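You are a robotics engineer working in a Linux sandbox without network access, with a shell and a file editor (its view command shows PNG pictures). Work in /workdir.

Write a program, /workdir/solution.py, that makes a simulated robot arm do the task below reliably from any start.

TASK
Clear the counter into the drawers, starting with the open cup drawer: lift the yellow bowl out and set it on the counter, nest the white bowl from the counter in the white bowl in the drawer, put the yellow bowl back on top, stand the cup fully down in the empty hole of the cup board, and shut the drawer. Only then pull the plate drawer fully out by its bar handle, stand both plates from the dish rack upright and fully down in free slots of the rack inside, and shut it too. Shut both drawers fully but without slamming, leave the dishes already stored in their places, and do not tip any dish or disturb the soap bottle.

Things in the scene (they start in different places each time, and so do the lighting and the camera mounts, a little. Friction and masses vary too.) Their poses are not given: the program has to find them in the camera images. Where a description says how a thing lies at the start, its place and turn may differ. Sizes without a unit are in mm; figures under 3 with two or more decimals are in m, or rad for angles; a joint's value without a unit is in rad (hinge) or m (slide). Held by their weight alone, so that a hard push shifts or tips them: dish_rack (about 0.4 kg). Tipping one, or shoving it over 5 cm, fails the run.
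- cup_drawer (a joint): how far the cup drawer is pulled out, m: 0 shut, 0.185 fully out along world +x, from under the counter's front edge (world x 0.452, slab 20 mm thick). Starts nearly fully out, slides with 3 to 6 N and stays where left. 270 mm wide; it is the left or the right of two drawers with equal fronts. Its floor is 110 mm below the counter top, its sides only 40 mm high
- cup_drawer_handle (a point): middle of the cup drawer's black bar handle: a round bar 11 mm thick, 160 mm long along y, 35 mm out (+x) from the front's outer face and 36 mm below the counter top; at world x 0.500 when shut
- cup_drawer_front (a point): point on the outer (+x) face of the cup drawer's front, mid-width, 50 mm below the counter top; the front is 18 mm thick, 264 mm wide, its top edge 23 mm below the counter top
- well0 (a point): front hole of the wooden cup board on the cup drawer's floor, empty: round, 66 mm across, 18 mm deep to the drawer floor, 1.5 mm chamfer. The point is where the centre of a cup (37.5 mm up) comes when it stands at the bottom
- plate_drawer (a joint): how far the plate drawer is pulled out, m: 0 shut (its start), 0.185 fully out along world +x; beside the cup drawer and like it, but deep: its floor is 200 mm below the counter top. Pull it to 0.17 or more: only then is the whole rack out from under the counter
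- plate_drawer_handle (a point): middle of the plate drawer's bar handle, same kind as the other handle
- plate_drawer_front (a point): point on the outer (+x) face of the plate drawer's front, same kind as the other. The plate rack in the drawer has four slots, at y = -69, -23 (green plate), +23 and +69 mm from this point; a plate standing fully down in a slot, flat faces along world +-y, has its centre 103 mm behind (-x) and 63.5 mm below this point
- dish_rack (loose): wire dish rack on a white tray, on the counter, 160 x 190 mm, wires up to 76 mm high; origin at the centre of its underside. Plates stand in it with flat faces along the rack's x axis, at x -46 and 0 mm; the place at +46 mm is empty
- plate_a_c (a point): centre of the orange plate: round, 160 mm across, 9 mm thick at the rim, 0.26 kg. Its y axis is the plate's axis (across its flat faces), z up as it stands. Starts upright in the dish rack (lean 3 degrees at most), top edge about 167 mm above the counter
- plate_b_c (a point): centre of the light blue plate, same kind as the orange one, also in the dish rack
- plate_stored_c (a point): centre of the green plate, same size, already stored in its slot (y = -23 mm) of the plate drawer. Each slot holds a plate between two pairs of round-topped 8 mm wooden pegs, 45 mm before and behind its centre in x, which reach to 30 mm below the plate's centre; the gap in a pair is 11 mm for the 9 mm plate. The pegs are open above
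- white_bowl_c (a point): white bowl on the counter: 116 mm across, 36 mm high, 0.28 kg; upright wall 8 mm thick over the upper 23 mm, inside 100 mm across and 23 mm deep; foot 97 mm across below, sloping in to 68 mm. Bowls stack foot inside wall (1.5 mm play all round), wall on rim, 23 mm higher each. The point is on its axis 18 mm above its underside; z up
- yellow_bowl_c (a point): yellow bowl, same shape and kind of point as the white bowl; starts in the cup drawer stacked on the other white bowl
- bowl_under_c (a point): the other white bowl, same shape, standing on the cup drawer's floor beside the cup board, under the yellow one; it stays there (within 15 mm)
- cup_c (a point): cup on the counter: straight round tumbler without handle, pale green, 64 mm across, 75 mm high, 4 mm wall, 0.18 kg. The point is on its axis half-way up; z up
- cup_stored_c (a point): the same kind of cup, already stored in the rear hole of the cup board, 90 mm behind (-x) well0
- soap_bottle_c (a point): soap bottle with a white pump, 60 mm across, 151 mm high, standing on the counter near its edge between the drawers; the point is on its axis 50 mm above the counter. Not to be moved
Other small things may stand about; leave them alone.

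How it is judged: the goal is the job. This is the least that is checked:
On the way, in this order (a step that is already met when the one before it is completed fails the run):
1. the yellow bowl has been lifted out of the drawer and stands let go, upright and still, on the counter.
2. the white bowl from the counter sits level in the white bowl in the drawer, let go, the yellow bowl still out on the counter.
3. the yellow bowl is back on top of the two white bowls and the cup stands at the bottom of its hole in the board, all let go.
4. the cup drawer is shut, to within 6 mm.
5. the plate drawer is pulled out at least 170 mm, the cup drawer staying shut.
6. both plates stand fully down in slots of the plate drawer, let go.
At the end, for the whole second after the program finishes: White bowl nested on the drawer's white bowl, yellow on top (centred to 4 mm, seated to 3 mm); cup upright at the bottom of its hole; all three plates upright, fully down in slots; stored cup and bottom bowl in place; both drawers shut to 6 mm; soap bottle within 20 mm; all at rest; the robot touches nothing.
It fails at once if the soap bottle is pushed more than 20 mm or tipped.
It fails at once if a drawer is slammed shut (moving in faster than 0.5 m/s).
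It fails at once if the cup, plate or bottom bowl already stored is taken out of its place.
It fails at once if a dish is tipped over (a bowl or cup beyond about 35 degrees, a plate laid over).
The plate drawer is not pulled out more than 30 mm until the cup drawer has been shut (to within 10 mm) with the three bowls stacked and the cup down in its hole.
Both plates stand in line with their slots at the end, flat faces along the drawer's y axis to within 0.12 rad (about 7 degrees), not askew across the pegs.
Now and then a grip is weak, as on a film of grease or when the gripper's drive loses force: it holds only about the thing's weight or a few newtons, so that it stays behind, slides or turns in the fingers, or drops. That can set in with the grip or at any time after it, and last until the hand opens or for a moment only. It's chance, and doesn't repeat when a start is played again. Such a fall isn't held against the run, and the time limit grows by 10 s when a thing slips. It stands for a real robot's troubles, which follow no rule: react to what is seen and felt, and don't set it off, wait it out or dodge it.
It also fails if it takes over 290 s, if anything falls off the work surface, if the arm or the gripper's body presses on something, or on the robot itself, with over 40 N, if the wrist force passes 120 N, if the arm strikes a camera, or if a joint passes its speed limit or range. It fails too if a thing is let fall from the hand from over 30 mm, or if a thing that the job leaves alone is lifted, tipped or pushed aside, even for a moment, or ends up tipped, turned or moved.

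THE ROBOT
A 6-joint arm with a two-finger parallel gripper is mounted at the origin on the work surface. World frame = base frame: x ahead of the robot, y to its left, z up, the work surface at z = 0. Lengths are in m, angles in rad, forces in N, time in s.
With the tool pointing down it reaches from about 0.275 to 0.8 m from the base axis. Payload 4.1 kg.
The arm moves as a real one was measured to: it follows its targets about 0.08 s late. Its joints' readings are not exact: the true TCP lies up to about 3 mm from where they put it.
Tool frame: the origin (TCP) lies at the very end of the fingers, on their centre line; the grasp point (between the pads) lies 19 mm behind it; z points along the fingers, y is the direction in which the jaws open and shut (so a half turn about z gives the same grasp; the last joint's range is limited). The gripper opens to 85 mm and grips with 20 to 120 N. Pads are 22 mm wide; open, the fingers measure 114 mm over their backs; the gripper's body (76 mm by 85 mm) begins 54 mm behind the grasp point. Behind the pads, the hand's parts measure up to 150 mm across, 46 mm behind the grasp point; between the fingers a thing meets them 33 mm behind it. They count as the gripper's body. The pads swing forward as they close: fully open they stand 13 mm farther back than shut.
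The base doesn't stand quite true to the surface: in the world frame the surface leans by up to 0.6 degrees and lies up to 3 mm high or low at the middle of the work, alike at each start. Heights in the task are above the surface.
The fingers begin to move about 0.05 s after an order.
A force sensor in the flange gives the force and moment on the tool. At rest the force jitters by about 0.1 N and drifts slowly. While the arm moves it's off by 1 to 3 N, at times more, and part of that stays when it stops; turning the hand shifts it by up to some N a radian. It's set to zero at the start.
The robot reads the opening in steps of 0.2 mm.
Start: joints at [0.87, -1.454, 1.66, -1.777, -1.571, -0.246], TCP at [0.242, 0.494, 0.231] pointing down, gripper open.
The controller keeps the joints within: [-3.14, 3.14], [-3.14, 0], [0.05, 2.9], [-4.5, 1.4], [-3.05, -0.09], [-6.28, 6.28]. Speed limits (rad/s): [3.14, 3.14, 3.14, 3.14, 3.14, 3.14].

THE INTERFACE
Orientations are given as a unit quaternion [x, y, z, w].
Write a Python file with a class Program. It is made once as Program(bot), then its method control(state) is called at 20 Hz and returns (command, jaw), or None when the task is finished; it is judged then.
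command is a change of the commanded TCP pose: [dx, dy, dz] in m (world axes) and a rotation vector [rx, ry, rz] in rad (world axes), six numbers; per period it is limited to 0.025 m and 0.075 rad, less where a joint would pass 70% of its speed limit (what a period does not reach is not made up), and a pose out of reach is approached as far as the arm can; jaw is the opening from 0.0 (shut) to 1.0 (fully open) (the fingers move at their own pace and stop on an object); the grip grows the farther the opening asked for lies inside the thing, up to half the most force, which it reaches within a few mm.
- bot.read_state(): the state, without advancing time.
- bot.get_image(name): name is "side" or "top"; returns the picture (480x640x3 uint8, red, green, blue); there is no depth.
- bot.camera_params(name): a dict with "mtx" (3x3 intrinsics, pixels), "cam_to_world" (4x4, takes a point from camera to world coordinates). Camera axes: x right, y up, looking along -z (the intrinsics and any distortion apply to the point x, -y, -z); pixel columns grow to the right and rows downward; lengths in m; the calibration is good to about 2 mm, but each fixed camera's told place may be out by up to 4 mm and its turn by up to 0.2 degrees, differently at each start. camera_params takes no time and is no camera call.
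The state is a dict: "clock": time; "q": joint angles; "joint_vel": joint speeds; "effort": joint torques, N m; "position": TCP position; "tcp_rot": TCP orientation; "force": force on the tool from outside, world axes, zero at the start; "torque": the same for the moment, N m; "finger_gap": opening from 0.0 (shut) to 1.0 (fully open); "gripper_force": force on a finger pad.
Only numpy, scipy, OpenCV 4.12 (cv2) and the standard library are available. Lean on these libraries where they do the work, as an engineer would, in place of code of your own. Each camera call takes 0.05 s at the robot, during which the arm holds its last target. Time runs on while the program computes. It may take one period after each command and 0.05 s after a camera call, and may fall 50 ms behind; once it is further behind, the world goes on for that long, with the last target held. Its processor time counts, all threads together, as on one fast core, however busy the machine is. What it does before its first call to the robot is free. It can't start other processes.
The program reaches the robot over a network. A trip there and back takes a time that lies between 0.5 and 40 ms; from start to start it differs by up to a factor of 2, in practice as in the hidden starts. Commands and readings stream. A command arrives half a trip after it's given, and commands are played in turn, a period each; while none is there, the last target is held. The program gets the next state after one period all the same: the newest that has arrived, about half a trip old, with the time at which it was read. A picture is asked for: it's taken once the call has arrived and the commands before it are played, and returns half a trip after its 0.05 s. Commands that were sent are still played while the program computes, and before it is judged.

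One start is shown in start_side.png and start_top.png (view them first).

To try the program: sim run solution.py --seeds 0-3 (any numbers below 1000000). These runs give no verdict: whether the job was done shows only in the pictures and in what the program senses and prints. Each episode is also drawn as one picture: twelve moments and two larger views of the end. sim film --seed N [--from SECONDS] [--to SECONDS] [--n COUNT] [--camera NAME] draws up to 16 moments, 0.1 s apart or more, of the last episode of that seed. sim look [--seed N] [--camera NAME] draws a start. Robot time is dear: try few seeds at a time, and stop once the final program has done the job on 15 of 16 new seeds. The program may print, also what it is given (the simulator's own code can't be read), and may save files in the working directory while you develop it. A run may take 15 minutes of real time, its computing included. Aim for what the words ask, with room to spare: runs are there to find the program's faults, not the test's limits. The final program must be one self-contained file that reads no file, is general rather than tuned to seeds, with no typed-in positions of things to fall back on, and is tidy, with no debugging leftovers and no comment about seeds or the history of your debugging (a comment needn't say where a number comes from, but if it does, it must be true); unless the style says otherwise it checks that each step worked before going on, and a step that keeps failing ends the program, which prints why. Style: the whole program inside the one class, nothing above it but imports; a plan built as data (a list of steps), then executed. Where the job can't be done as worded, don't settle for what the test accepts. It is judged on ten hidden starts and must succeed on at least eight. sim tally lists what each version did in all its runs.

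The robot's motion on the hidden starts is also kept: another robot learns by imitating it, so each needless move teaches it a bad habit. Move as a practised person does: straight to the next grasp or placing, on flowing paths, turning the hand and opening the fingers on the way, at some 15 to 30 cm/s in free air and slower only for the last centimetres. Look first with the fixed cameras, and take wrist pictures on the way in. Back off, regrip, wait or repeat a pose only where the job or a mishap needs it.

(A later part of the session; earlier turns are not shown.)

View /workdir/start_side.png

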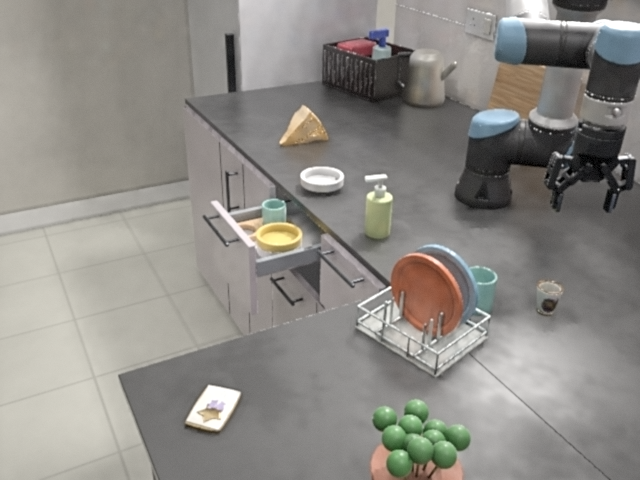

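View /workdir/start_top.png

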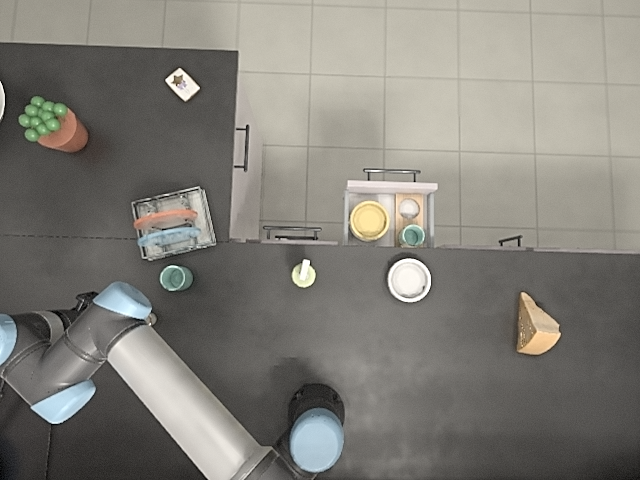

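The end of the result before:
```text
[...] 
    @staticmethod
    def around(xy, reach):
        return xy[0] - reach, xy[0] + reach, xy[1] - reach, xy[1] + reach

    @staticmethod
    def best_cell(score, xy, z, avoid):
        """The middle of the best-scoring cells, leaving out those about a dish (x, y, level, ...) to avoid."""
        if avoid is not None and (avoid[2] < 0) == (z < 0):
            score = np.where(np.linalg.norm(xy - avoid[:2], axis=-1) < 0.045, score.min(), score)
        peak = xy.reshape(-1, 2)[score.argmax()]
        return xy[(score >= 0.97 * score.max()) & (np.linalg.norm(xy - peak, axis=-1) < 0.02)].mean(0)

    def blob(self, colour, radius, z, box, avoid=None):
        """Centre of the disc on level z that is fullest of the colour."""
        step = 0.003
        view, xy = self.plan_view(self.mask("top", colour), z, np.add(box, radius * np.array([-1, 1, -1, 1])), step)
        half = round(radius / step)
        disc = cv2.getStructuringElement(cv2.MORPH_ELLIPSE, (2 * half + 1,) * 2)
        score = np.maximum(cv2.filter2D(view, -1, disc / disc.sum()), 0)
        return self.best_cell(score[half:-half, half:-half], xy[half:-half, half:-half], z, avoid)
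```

```bash
cd /workdir && wc -l part_*.py solution.py && cat ed.py && sed -n 1,420p solution.py
```

```bash
cd /workdir && sed -n 420,800p solution.py
```

```bash
cd /workdir && sed -n 800,1117p solution.py
```

```text
   136 part_head.py
   196 part_mot.py
   528 part_plan.py
   273 part_vis.py
  1117 solution.py
  2250 total
def sub(f,*pairs):
    s=open(f).read()
    for a,b in zip(pairs[::2],pairs[1::2]):
        assert s.count(a)==1,(f,s.count(a),a)
        s=s.replace(a,b)
    open(f,'w').write(s)
def between(f,a,b,new):
    s=open(f).read();i=s.index(a);j=s.index(b,i) if b else len(s)
    open(f,'w').write(s[:i]+new+s[j:])
from collections import Counter
from functools import partial
from itertools import product

import cv2
import numpy as np
from scipy.ndimage import gaussian_filter1d, map_coordinates
from scipy.optimize import least_squares
from scipy.spatial import ConvexHull
from scipy.spatial.transform import Rotation


class Program:
    """Clears bowls, cup and plates into the two drawers.

    All work is planned in the counter's frame. The fixed cameras find the things by fitting their known
    shapes to outlines; placings are finished by touch. Each step of the plan is a generator that sets
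    self.pose once per period and raises Mishap when it has not worked.
    """

    class Mishap(Exception):
        """A step did not work, but may be tried again: (thing concerned, why)."""

    class Failure(Exception):
        """The job cannot be carried on."""

    PLAN = [
        ("set_aside", "yellow"),
        ("put_away", "white"),
        ("put_away", "yellow"),
        ("put_away", "cup"),
        ("shut", "cup drawer"),
        ("pull", "plate drawer"),
        ("put_away", "orange"),
        ("put_away", "blue"),
        ("shut", "plate drawer"),
        ("withdraw", "hand"),
    ]
    TRIES, SEAT_TRIES = 5, 7

    # The robot, and how the counter lies under it (measured by touching it at five places).
    DT = 0.05
    OPENING = 0.085
    FIRM = 48  # N on a pad; a sound grip gives 55 or more
    BUMP = 12  # N; a sudden rise at the wrist that stops a free move
    SENSOR_TO_TCP = 0.275
    COUNTER_LEAN, COUNTER_HEIGHT = (0.0089, -0.0022, 0.0), 0.0009
    SPEED, NEAR_SPEED, FEEL_SPEED, TOUCH_SPEED, ACCELERATION = 0.28, 0.08, 0.04, 0.012, 0.8
    METRIC = (1, 1, 1, 0.21, 0.21, 0.01)  # path length per unit of each part of a pose
    OUT_OF_VIEW = ((0.22, 0.44), (0.26, -0.38))  # where the arm hides neither the drawers nor the counter by them
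    LOWEST = -0.075  # any lower, and the wrist would not clear the soap bottle
    # How much more the joint readings are out in x over the counter than over the cup's hole: at y = 0, and per m of y.
    READING_ERROR = (0.0017, 0.0012)
    SIDE_MARGIN, TOP_MARGIN = 0.018, 0.022

    # Furniture and dishes, m.
    EDGE_X = 0.452
    BAR_SHUT_X, BAR_Z, BAR_RADIUS, BAR_OUT = 0.500, -0.036, 0.0055, 0.035
    TRAVEL, DRAWER_WIDTH, FRONT_TOP, FRONT_T = 0.185, 0.270, -0.023, 0.018
    CUP_FLOOR = -0.110
    BOWL_R, BOWL_H, BOWL_STEP = 0.058, 0.036, 0.023
    BOWL_WALL_R = 0.0534  # from the axis to midway between flat pads that pinch the curved wall
    CUP_R, CUP_H = 0.032, 0.075
    WELL_R, WELL_DEPTH, WELL_PITCH = 0.033, 0.018, 0.090
    SOAP_R, SOAP_BODY, SOAP_H = 0.030, 0.102, 0.151
    PLATE_R, PLATE_T = 0.080, 0.009
    RACK_PLATE_Z, SLOT_PLATE_Z, SLOT_BEHIND, SLOT_PITCH = 0.087, -0.1135, 0.103, 0.046
    BELOW = {"white": "under", "yellow": "white"}
    PLATES = ("orange", "blue")
    FREE_SLOTS = (1, 2, -1)  # pitches from the green plate, along +y

    # Search regions (x0, x1, y0, y1).
    COUNTER = (0.18, 0.45, -0.52, 0.55)
    DRAWERS = (0.455, 0.66, -0.42, 0.28)
    RACK_SIDE = (0.35, 0.78, 0.22, 0.62)

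    # Per kind of dish: its height, how far the fingertips reach down it, the opening to approach it with,
    # its thickness between the pads, how far it sinks into its place, and how far below the TCP it meets that.
    GRIPS = {
        "bowl": dict(height=0.036, depth=0.017, opening=0.034, thickness=0.008, sink=0.013, lever=0.012),
        "cup": dict(height=0.075, depth=0.036, opening=0.085, thickness=0.064, sink=0.018, lever=0.039),
        "plate": dict(height=0.160, depth=0.030, opening=0.032, thickness=0.009, sink=0.038, lever=0.090),
    }
    KINDS = {"yellow": "bowl", "white": "bowl", "under": "bowl", "cup": "cup", "stored cup": "cup",
             "orange": "plate", "blue": "plate", "green": "plate"}

    # Per colour: OpenCV hue range, least saturation, and the RGB weights that make it stand out.
    COLOURS = {
        "yellow": ((19, 29), 70, (0.5, 0.5, -1.0)),
        "soap": ((30, 48), 35, (0.0, 1.0, -1.0)),
        "green": ((50, 80), 30, (-0.7, 1.0, -0.3)),
        "cup": ((68, 92), 35, (-1.0, 1.0, 0.0)),
        "orange": ((2, 12), 45, (1.0, -1.0, 0.0)),
        "blue": ((94, 108), 35, (-1.0, 0.0, 1.0)),
        "wood": ((10, 18), 50, (1.0, 0.0, -1.0)),
        "white": (None, None, (0.3, 0.4, 0.3)),
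    }

    def __init__(self, bot):
        self.bot = bot
        self.state = bot.read_state()
        self.lean = Rotation.from_rotvec(self.COUNTER_LEAN)
        self.cams = {}
        for name in ("top", "side"):
            params = bot.camera_params(name)
            pose = np.array(params["cam_to_world"], float)
            pose[:3, :3] = self.lean.inv().as_matrix() @ pose[:3, :3]
            pose[:3, 3] = self.on_counter(pose[:3, 3])
            self.cams[name] = (np.array(params["mtx"], float), pose)
        self.images = {}

        self.sent_rotation = self.lean.inv() * Rotation.from_quat(self.state["tcp_rot"])
        self.sent_position = self.position
        across = self.sent_rotation.apply((1, 0, 0))
        self.pose = np.array([*self.position, np.arctan2(across[1], across[0]), 0.0, self.OPENING])
        self.wrenches = []
        self.weakened = False  # whether the present grip has been felt weak

        self.dishes = {}  # name: (x, y, level of its underside, yaw)
        self.bars = {}  # drawer: xy of the middle of its handle
        self.askew = {}  # name: direction of its high side, for a dish that has come to rest on something else
        self.soap = self.rack = self.held = self.stored_clearness = self.stored_to_well = None
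        self.clutter = np.empty((0, 3))
        self.script = self.execute()

    def control(self, state):
        self.state = state
        self.wrenches = self.wrenches[-7:] + [np.append(state["force"], state["torque"])]
        if next(self.script, "finished") == "finished":
            return None
        rotation = self.orientation(*self.pose[3:5])
        command = self.lean.apply([self.pose[:3] - self.sent_position,
                                   (rotation * self.sent_rotation.inv()).as_rotvec()])
        self.sent_position, self.sent_rotation = self.pose[:3].copy(), rotation
        return command.ravel(), float(np.clip(self.pose[5] / self.OPENING, 0, 1))

    # ------------------------------------------------------------------ the plan

    def execute(self):
        """Work through the plan; after a mishap, go back to the step concerned and see what it still needs."""
        todo, done, mishaps = list(self.PLAN), [], Counter()
        try:
            self.survey()
            while todo:
                try:
                    yield from getattr(self, todo[0][0])(todo[0][1])
                    done.append(todo.pop(0))
                except self.Mishap as mishap:
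                    name, why = mishap.args
                    print(f"{self.state['clock']:.1f} s, {name}: {why}.")
                    while todo[0][1] != name:
                        todo.insert(0, done.pop())
                    mishaps[todo[0]] += 1
                    if mishaps[todo[0]] >= self.TRIES:
                        raise self.Failure(f"{' '.join(todo[0])} keeps failing: {why}")
                    yield from self.look_again(name)
                    todo[:1] = self.steps_left(*todo[0])
                    if todo[0] == ("look_again", name):
                        todo.pop(0)
        except self.Failure as why:
            print(f"Stopped: {why}.")
            return
        print("Done.")

    def set_aside(self, name):
        yield from self.transfer(name, lambda: np.array([*self.free_spot(name), 0, 0]), 0.0)

    def put_away(self, name):
        yield from self.transfer(name, lambda: self.home_of(name), self.GRIPS[self.KINDS[name]]["sink"])

    def shut(self, drawer):
        """Push the drawer shut with the side of the closed fingers against its handle."""
        bar = self.bars[drawer]
        reach = self.BAR_RADIUS + 0.011
        y = np.clip(self.pose[1], bar[1] - 0.03, bar[1] + 0.03)
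        ready = np.array([bar[0] + reach + 0.035, y, self.BAR_Z - 0.014, self.nearest_yaw(0), 0, 0])
        path = self.route(ready, rise=0.0, drop=0.03) + [ready - (0.028, 0, 0, 0, 0, 0)]
        yield from self.reach(drawer, path, slow_end=0.01, end_speed=self.FEEL_SPEED)
        short = yield from self.slide(self.BAR_SHUT_X + reach, -1)
        bar[0] = self.BAR_SHUT_X + max(short, 0)
        if short > 0.004:
            yield from self.follow([self.shifted(dx=0.02)])
            raise self.Mishap(drawer, f"it stopped {short * 1000:.0f} mm short of shut")

    def pull(self, drawer):
        """Take the handle with one finger behind it, the wrist leaning clear of the counter, and pull."""
        bar, tilt, depth = self.bars[drawer], 0.26, 0.012
        fingers = np.array([-np.sin(tilt), 0, -np.cos(tilt), 0, 0, 0])
        grasp = np.array([*bar, self.BAR_Z, self.nearest_yaw(np.pi / 2), tilt, 0.028]) + depth * fingers
        path = self.route(grasp - 0.06 * fingers, rise=0.0, drop=0.0, first=self.shifted(dx=0.025, dz=0.04))
        yield from self.reach(drawer, path + [grasp], slow_end=0.025)
        yield from self.grip(drawer, 2 * self.BAR_RADIUS)
        out = self.BAR_SHUT_X + self.TRAVEL
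        short = yield from self.slide(out + depth * fingers[0], +1)
        bar[0] = out - max(short, 0)
        yield from self.let_go(0.028)
        if abs(short) > 0.006:
            raise self.Mishap(drawer, "its end stop was not felt where it should be")

    def withdraw(self, _):
        yield from self.follow([self.shifted(dx=0.03, dz=0.01), self.shifted(dx=0.05, dz=0.08)])
        yield from self.wait(0.2)

    def home_of(self, name):
        """Where a dish belongs, as (x, y, level, yaw)."""
        if self.KINDS[name] == "plate":
            slots = [self.dishes["green"] + (0, slot * self.SLOT_PITCH, 0, 0) for slot in self.FREE_SLOTS]
            other = next(self.dishes[plate] for plate in self.PLATES if plate != name)
            return next(slot for slot in slots if np.linalg.norm((slot - other)[:3]) > 0.7 * self.SLOT_PITCH)
        if name == "cup":
            return self.dishes["stored cup"] + (*self.stored_to_well, 0, 0)
        return self.dishes[self.BELOW[name]] + (0, 0, self.BOWL_STEP, 0)

    # ------------------------------------------------------------------ handling

    def transfer(self, name, place, sink):
        """Take a dish to place(), which is asked once the dish is in hand and the scene seen afresh."""
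        kind = self.KINDS[name]
        grip = self.GRIPS[kind]
        grasp = self.choose_grasp(name)
        if self.room(grasp[None], self.obstacles(but=name, and_not=("under",)))[0] < -0.006:
            raise self.Failure(f"the hand has no room to take the {name}")
        yield from self.reach(name, self.route(grasp, rise=0.0, drop=grip["depth"] + 0.035), slow_end=grip["depth"])
        if name in self.askew and kind == "bowl":
            yield from self.feel_for_bottom()
        yield from self.grip(name, grip["thickness"])
        self.glance(name)

        target = place()
        goal = self.hand_pose(name, target, 0.0 if kind == "bowl" else self.nearest_yaw(target[3]), 0.0)
        if kind == "cup" and sink:
            goal[0] += np.dot(self.READING_ERROR, (1, grasp[1]))
        hover = max(sink + 0.008, 0.018) if self.askew.pop(name, None) is None else 0.035
        yield from self.carry(name, goal + (0, 0, hover, 0, 0, 0))
        high = yield from self.seat(goal, sink)
        moved = self.position - goal[:3]
        self.dishes[name] = target + (*moved[:2], 0, 0)
        yield from self.let_go(grip["thickness"] + 0.018)
        if abs(high) > 0.004:
            raise self.Mishap(name, f"it came to rest {high * 1000:+.0f} mm from its depth")
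        if kind == "plate":
            self.dishes["green"][1] += moved[1]

    def carry(self, name, hover):
        """Take the gripped dish to hover. If the grip weakens, set it down where that is possible and grip anew."""
        grip = self.GRIPS[self.KINDS[name]]
        origin, rise = self.pose.copy(), grip["sink"] + 0.04

        def weak():
            return self.weakened and self.resting_place(origin) is not None

        for _ in range(self.TRIES):
            self.held = name
            outcome = yield from self.travel(self.route(hover, rise, drop=0.045), 0.02, self.FEEL_SPEED, weak)
            if outcome == "arrived" or outcome == "bumped" and np.linalg.norm(self.pose[:2] - hover[:2]) < 0.005:
                return
            if outcome == "bumped":
                rise = 0.07
                continue
            print(f"{self.state['clock']:.1f} s, {name}: the grip is weak.")
            origin = self.resting_place(origin)
            yield from self.put_down(origin)
            yield from self.grip(name, grip["thickness"])
        raise self.Failure(f"the {name} cannot be carried to its place")

    def resting_place(self, origin):
        """A hand pose below that stands the held dish where it came from or on free counter, if any."""
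        strayed = np.linalg.norm((self.pose - origin)[[0, 1, 3]] * (1, 1, 0.1))
        if self.KINDS[self.held] == "plate":
            return origin if strayed < 0.03 else None
        if strayed < 0.012:
            return origin
        grip = self.GRIPS[self.KINDS[self.held]]
        pose = self.pose.copy()
        pose[2] = grip["height"] - grip["depth"]
        offsets, radii = self.hand_discs(pose[None], self.held)
        discs, obstacles = pose[:3] + offsets[0], self.obstacles()
        near = self.distances(discs, obstacles) - radii[:, None] < 0.015
        blocked = (near & (obstacles[:, 5] > discs[:, 2:] + 0.001)).any()
        return pose if not blocked and discs[-1, 0] < self.EDGE_X - 0.04 else None

    def put_down(self, pose):
        """Stand the dish at pose, however far it has slid, and bring the opened fingers round it again."""
        grip = self.GRIPS[self.KINDS[self.held]]
        self.pose[2] = min(self.pose[2], self.position[2] + 0.003)
        height = max(self.pose[2] - pose[2], 0)
        above = [pose + (0, 0, z, 0, 0, 0) for z in (height, min(height, grip["depth"]))]
        yield from self.travel(above, 0.0, self.FEEL_SPEED)
        free = self.wrench(3)[2]
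        while self.pose[2] > pose[2] and self.wrench(1)[2] - free < 4:
            self.check_hold()
            self.pose = self.shifted(dz=-min(self.FEEL_SPEED * self.DT, self.pose[2] - pose[2]))
            yield
        name = self.held
        yield from self.let_go(grip["opening"])
        yield from self.reach(name, [np.append(pose[:5], self.pose[5])], slow_end=grip["depth"])

    def feel_for_bottom(self):
        """Go down slowly until the inner finger touches the bottom of a bowl, then lift clear of it."""
        yield from self.wait(0.2)
        free = self.wrench(3)[2]
        while self.wrench(1)[2] - free < 2.5 and self.pose[2] > self.LOWEST:
            self.pose = self.shifted(dz=-self.TOUCH_SPEED * self.DT)
            yield
        self.pose = self.shifted(dz=self.position[2] - self.pose[2] + 0.004)
        yield from self.wait(0.15)

    def hand_pose(self, name, dish, yaw, gap):
        """Where the hand is when it holds a dish that stands at (x, y, level)."""
        kind = self.KINDS[name]
        grip = self.GRIPS[kind]
        xy = dish[:2] - (self.BOWL_WALL_R * self.jaw_axis(yaw) if kind == "bowl" else 0)
        return np.array([*xy, dish[2] + grip["height"] - grip["depth"], yaw, 0.0, gap])

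    def choose_grasp(self, name):
        """The grasp with room for the hand that needs the least turning; a bowl askew is taken by its high side."""
        dish, kind = self.dishes[name], self.KINDS[name]
        opening = self.GRIPS[kind]["opening"]
        if kind == "plate":
            return self.hand_pose(name, dish, self.nearest_yaw(dish[3]), opening)
        yaws = np.arange(-12, 13) * np.pi / 12
        poses = np.array([self.hand_pose(name, dish, yaw, opening) for yaw in yaws])
        merit = np.minimum(self.room(poses, self.obstacles(but=name)), 0.008) - 0.003 * np.abs(yaws)
        if name in self.askew and kind == "bowl":
            deep = poses - (0, 0, 0.03, 0, 0, 0)
            obstacles = self.obstacles(but=name, and_not=("under", "white"))
            merit = (np.minimum(self.room(deep, obstacles), 0.006) - 0.0005 * np.abs(yaws)
                     - 0.004 * self.askew[name] @ self.jaw_axis(yaws))
        return poses[np.argmax(merit)]

    def room_at(self, name, spots):
        """Room that a dish would have at each spot on the counter, and leave for grasping it and the other bowl."""
        obstacles, opening = self.obstacles(but=name), self.GRIPS[self.KINDS[name]]["opening"]
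        hands = np.array([self.hand_pose(name, np.append(spot, 0), 0.0, opening) for spot in spots])
        other_grasp = self.dishes["yellow" if name == "white" else "white"][:2] - (0, 0.07)
        return np.min([self.distances(spots, obstacles[obstacles[:, 5] > 0.001]).min(1) - self.BOWL_R,
                       self.room(hands, obstacles),
                       np.linalg.norm(spots - other_grasp, axis=1) - self.BOWL_R - 0.03,
                       self.EDGE_X - self.BOWL_R + 0.02 - spots[:, 0]], 0)

    def free_spot(self, name):
        """A clear place on the counter, handy for the drawer and for the white bowl."""
        spots = np.mgrid[0.29:self.EDGE_X - self.BOWL_R:0.015, -0.42:0.42:0.015].reshape(2, -1).T
        room = self.room_at(name, spots)
        stack, white = self.dishes["under"][:2], self.dishes["white"][:2]
        behind_soap = (spots[:, 1] - self.soap[1]) * (stack[1] - self.soap[1]) < 0
        way = 3 * np.linalg.norm(spots - stack, axis=1) + np.linalg.norm(spots - white, axis=1) + 0.2 * behind_soap
        best = np.argmin(way + 50 * np.maximum(0.03 - room, 0))
        if room[best] < 0.01:
            raise self.Failure(f"there is no room on the counter for the {name}")
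        return spots[best]

    def grip(self, name, thickness):
        """Close the fingers and check what they hold; a grip that feels weak is taken anew."""
        for _ in range(3):
            self.pose = self.shifted(gap=0.0)
            for _ in range(16):
                before = self.gap
                yield
                if abs(self.gap - before) < 0.0005 and self.gap < thickness + 0.004:
                    break
            if abs(self.gap - thickness) > 0.004:
                raise self.Mishap(name, f"the fingers closed to {self.gap * 1000:.0f} mm")
            self.weakened = self.state["gripper_force"] < self.FIRM
            if not self.weakened:
                return
            yield from self.let_go(thickness + 0.018)
        raise self.Mishap(name, "the grip stays weak")

    def let_go(self, gap):
        self.pose = self.shifted(gap=gap)
        self.held = None
        for _ in range(12):
            yield
            if self.gap > gap - 0.008:
                break

    def check_hold(self):
        self.weakened |= self.state["gripper_force"] < self.FIRM
        if self.held and self.gap < self.GRIPS[self.KINDS[self.held]]["thickness"] - 0.005:
            name, self.held = self.held, None
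            raise self.Mishap(name, "it slipped out of the hand")

    def seat(self, goal, sink):
        """Lower the held dish into its place by touch; returns how far above goal it comes to rest."""
        kind = self.KINDS[self.held]
        lever = self.SENSOR_TO_TCP + self.GRIPS[kind]["lever"]
        axis = np.append(self.BOWL_WALL_R * self.jaw_axis(goal[3]) if kind == "bowl" else (0, 0), 0)
        free = self.wrench(3)
        for attempt in range(self.SEAT_TRIES):
            high = yield from self.lower(goal[2], sink, free, axis, lever)
            slid_down = self.weakened and (kind == "bowl" or high < sink - 0.003)
            if high < 0.004 or not sink or slid_down or attempt == self.SEAT_TRIES - 1:
                return high
            pressed = self.wrench(4)
            yield from self.follow([self.shifted(dz=self.position[2] - self.pose[2] + 0.0015)])
            yield from self.wait(0.3)
            free = self.wrench(3)
            force, moment = np.split(pressed - free, 2)
            moment = moment - np.cross(axis, force)
            caught = np.array([-moment[1], moment[0]]) - lever * force[:2]
            if kind == "plate":
                step = (0, goal[1] - self.pose[1] + 0.004 * (attempt // 2 + 1) * (-1) ** attempt)
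            else:
                step = -0.002 * caught / np.linalg.norm(caught)
            yield from self.follow([self.shifted(*step)])
            yield from self.wait(0.15)
            if np.linalg.norm((self.wrench(1) - free)[3:5]) / lever > 2.5:
                # Held from the side: it is in its place already, and has slid in the fingers.
                yield from self.follow([self.shifted(*np.negative(step))])
                return high

    def lower(self, level, sink, free, axis, lever):
        """Go down towards level, giving way sideways, until the dish is down or gets no further."""
        heights = []
        for _ in range(round(8 / self.DT)):
            self.check_hold()
            force, moment = np.split(self.wrench(1) - free, 2)
            moment = moment - np.cross(axis, force)
            high, lead = self.position[2] - level, self.position[2] - self.pose[2]
```

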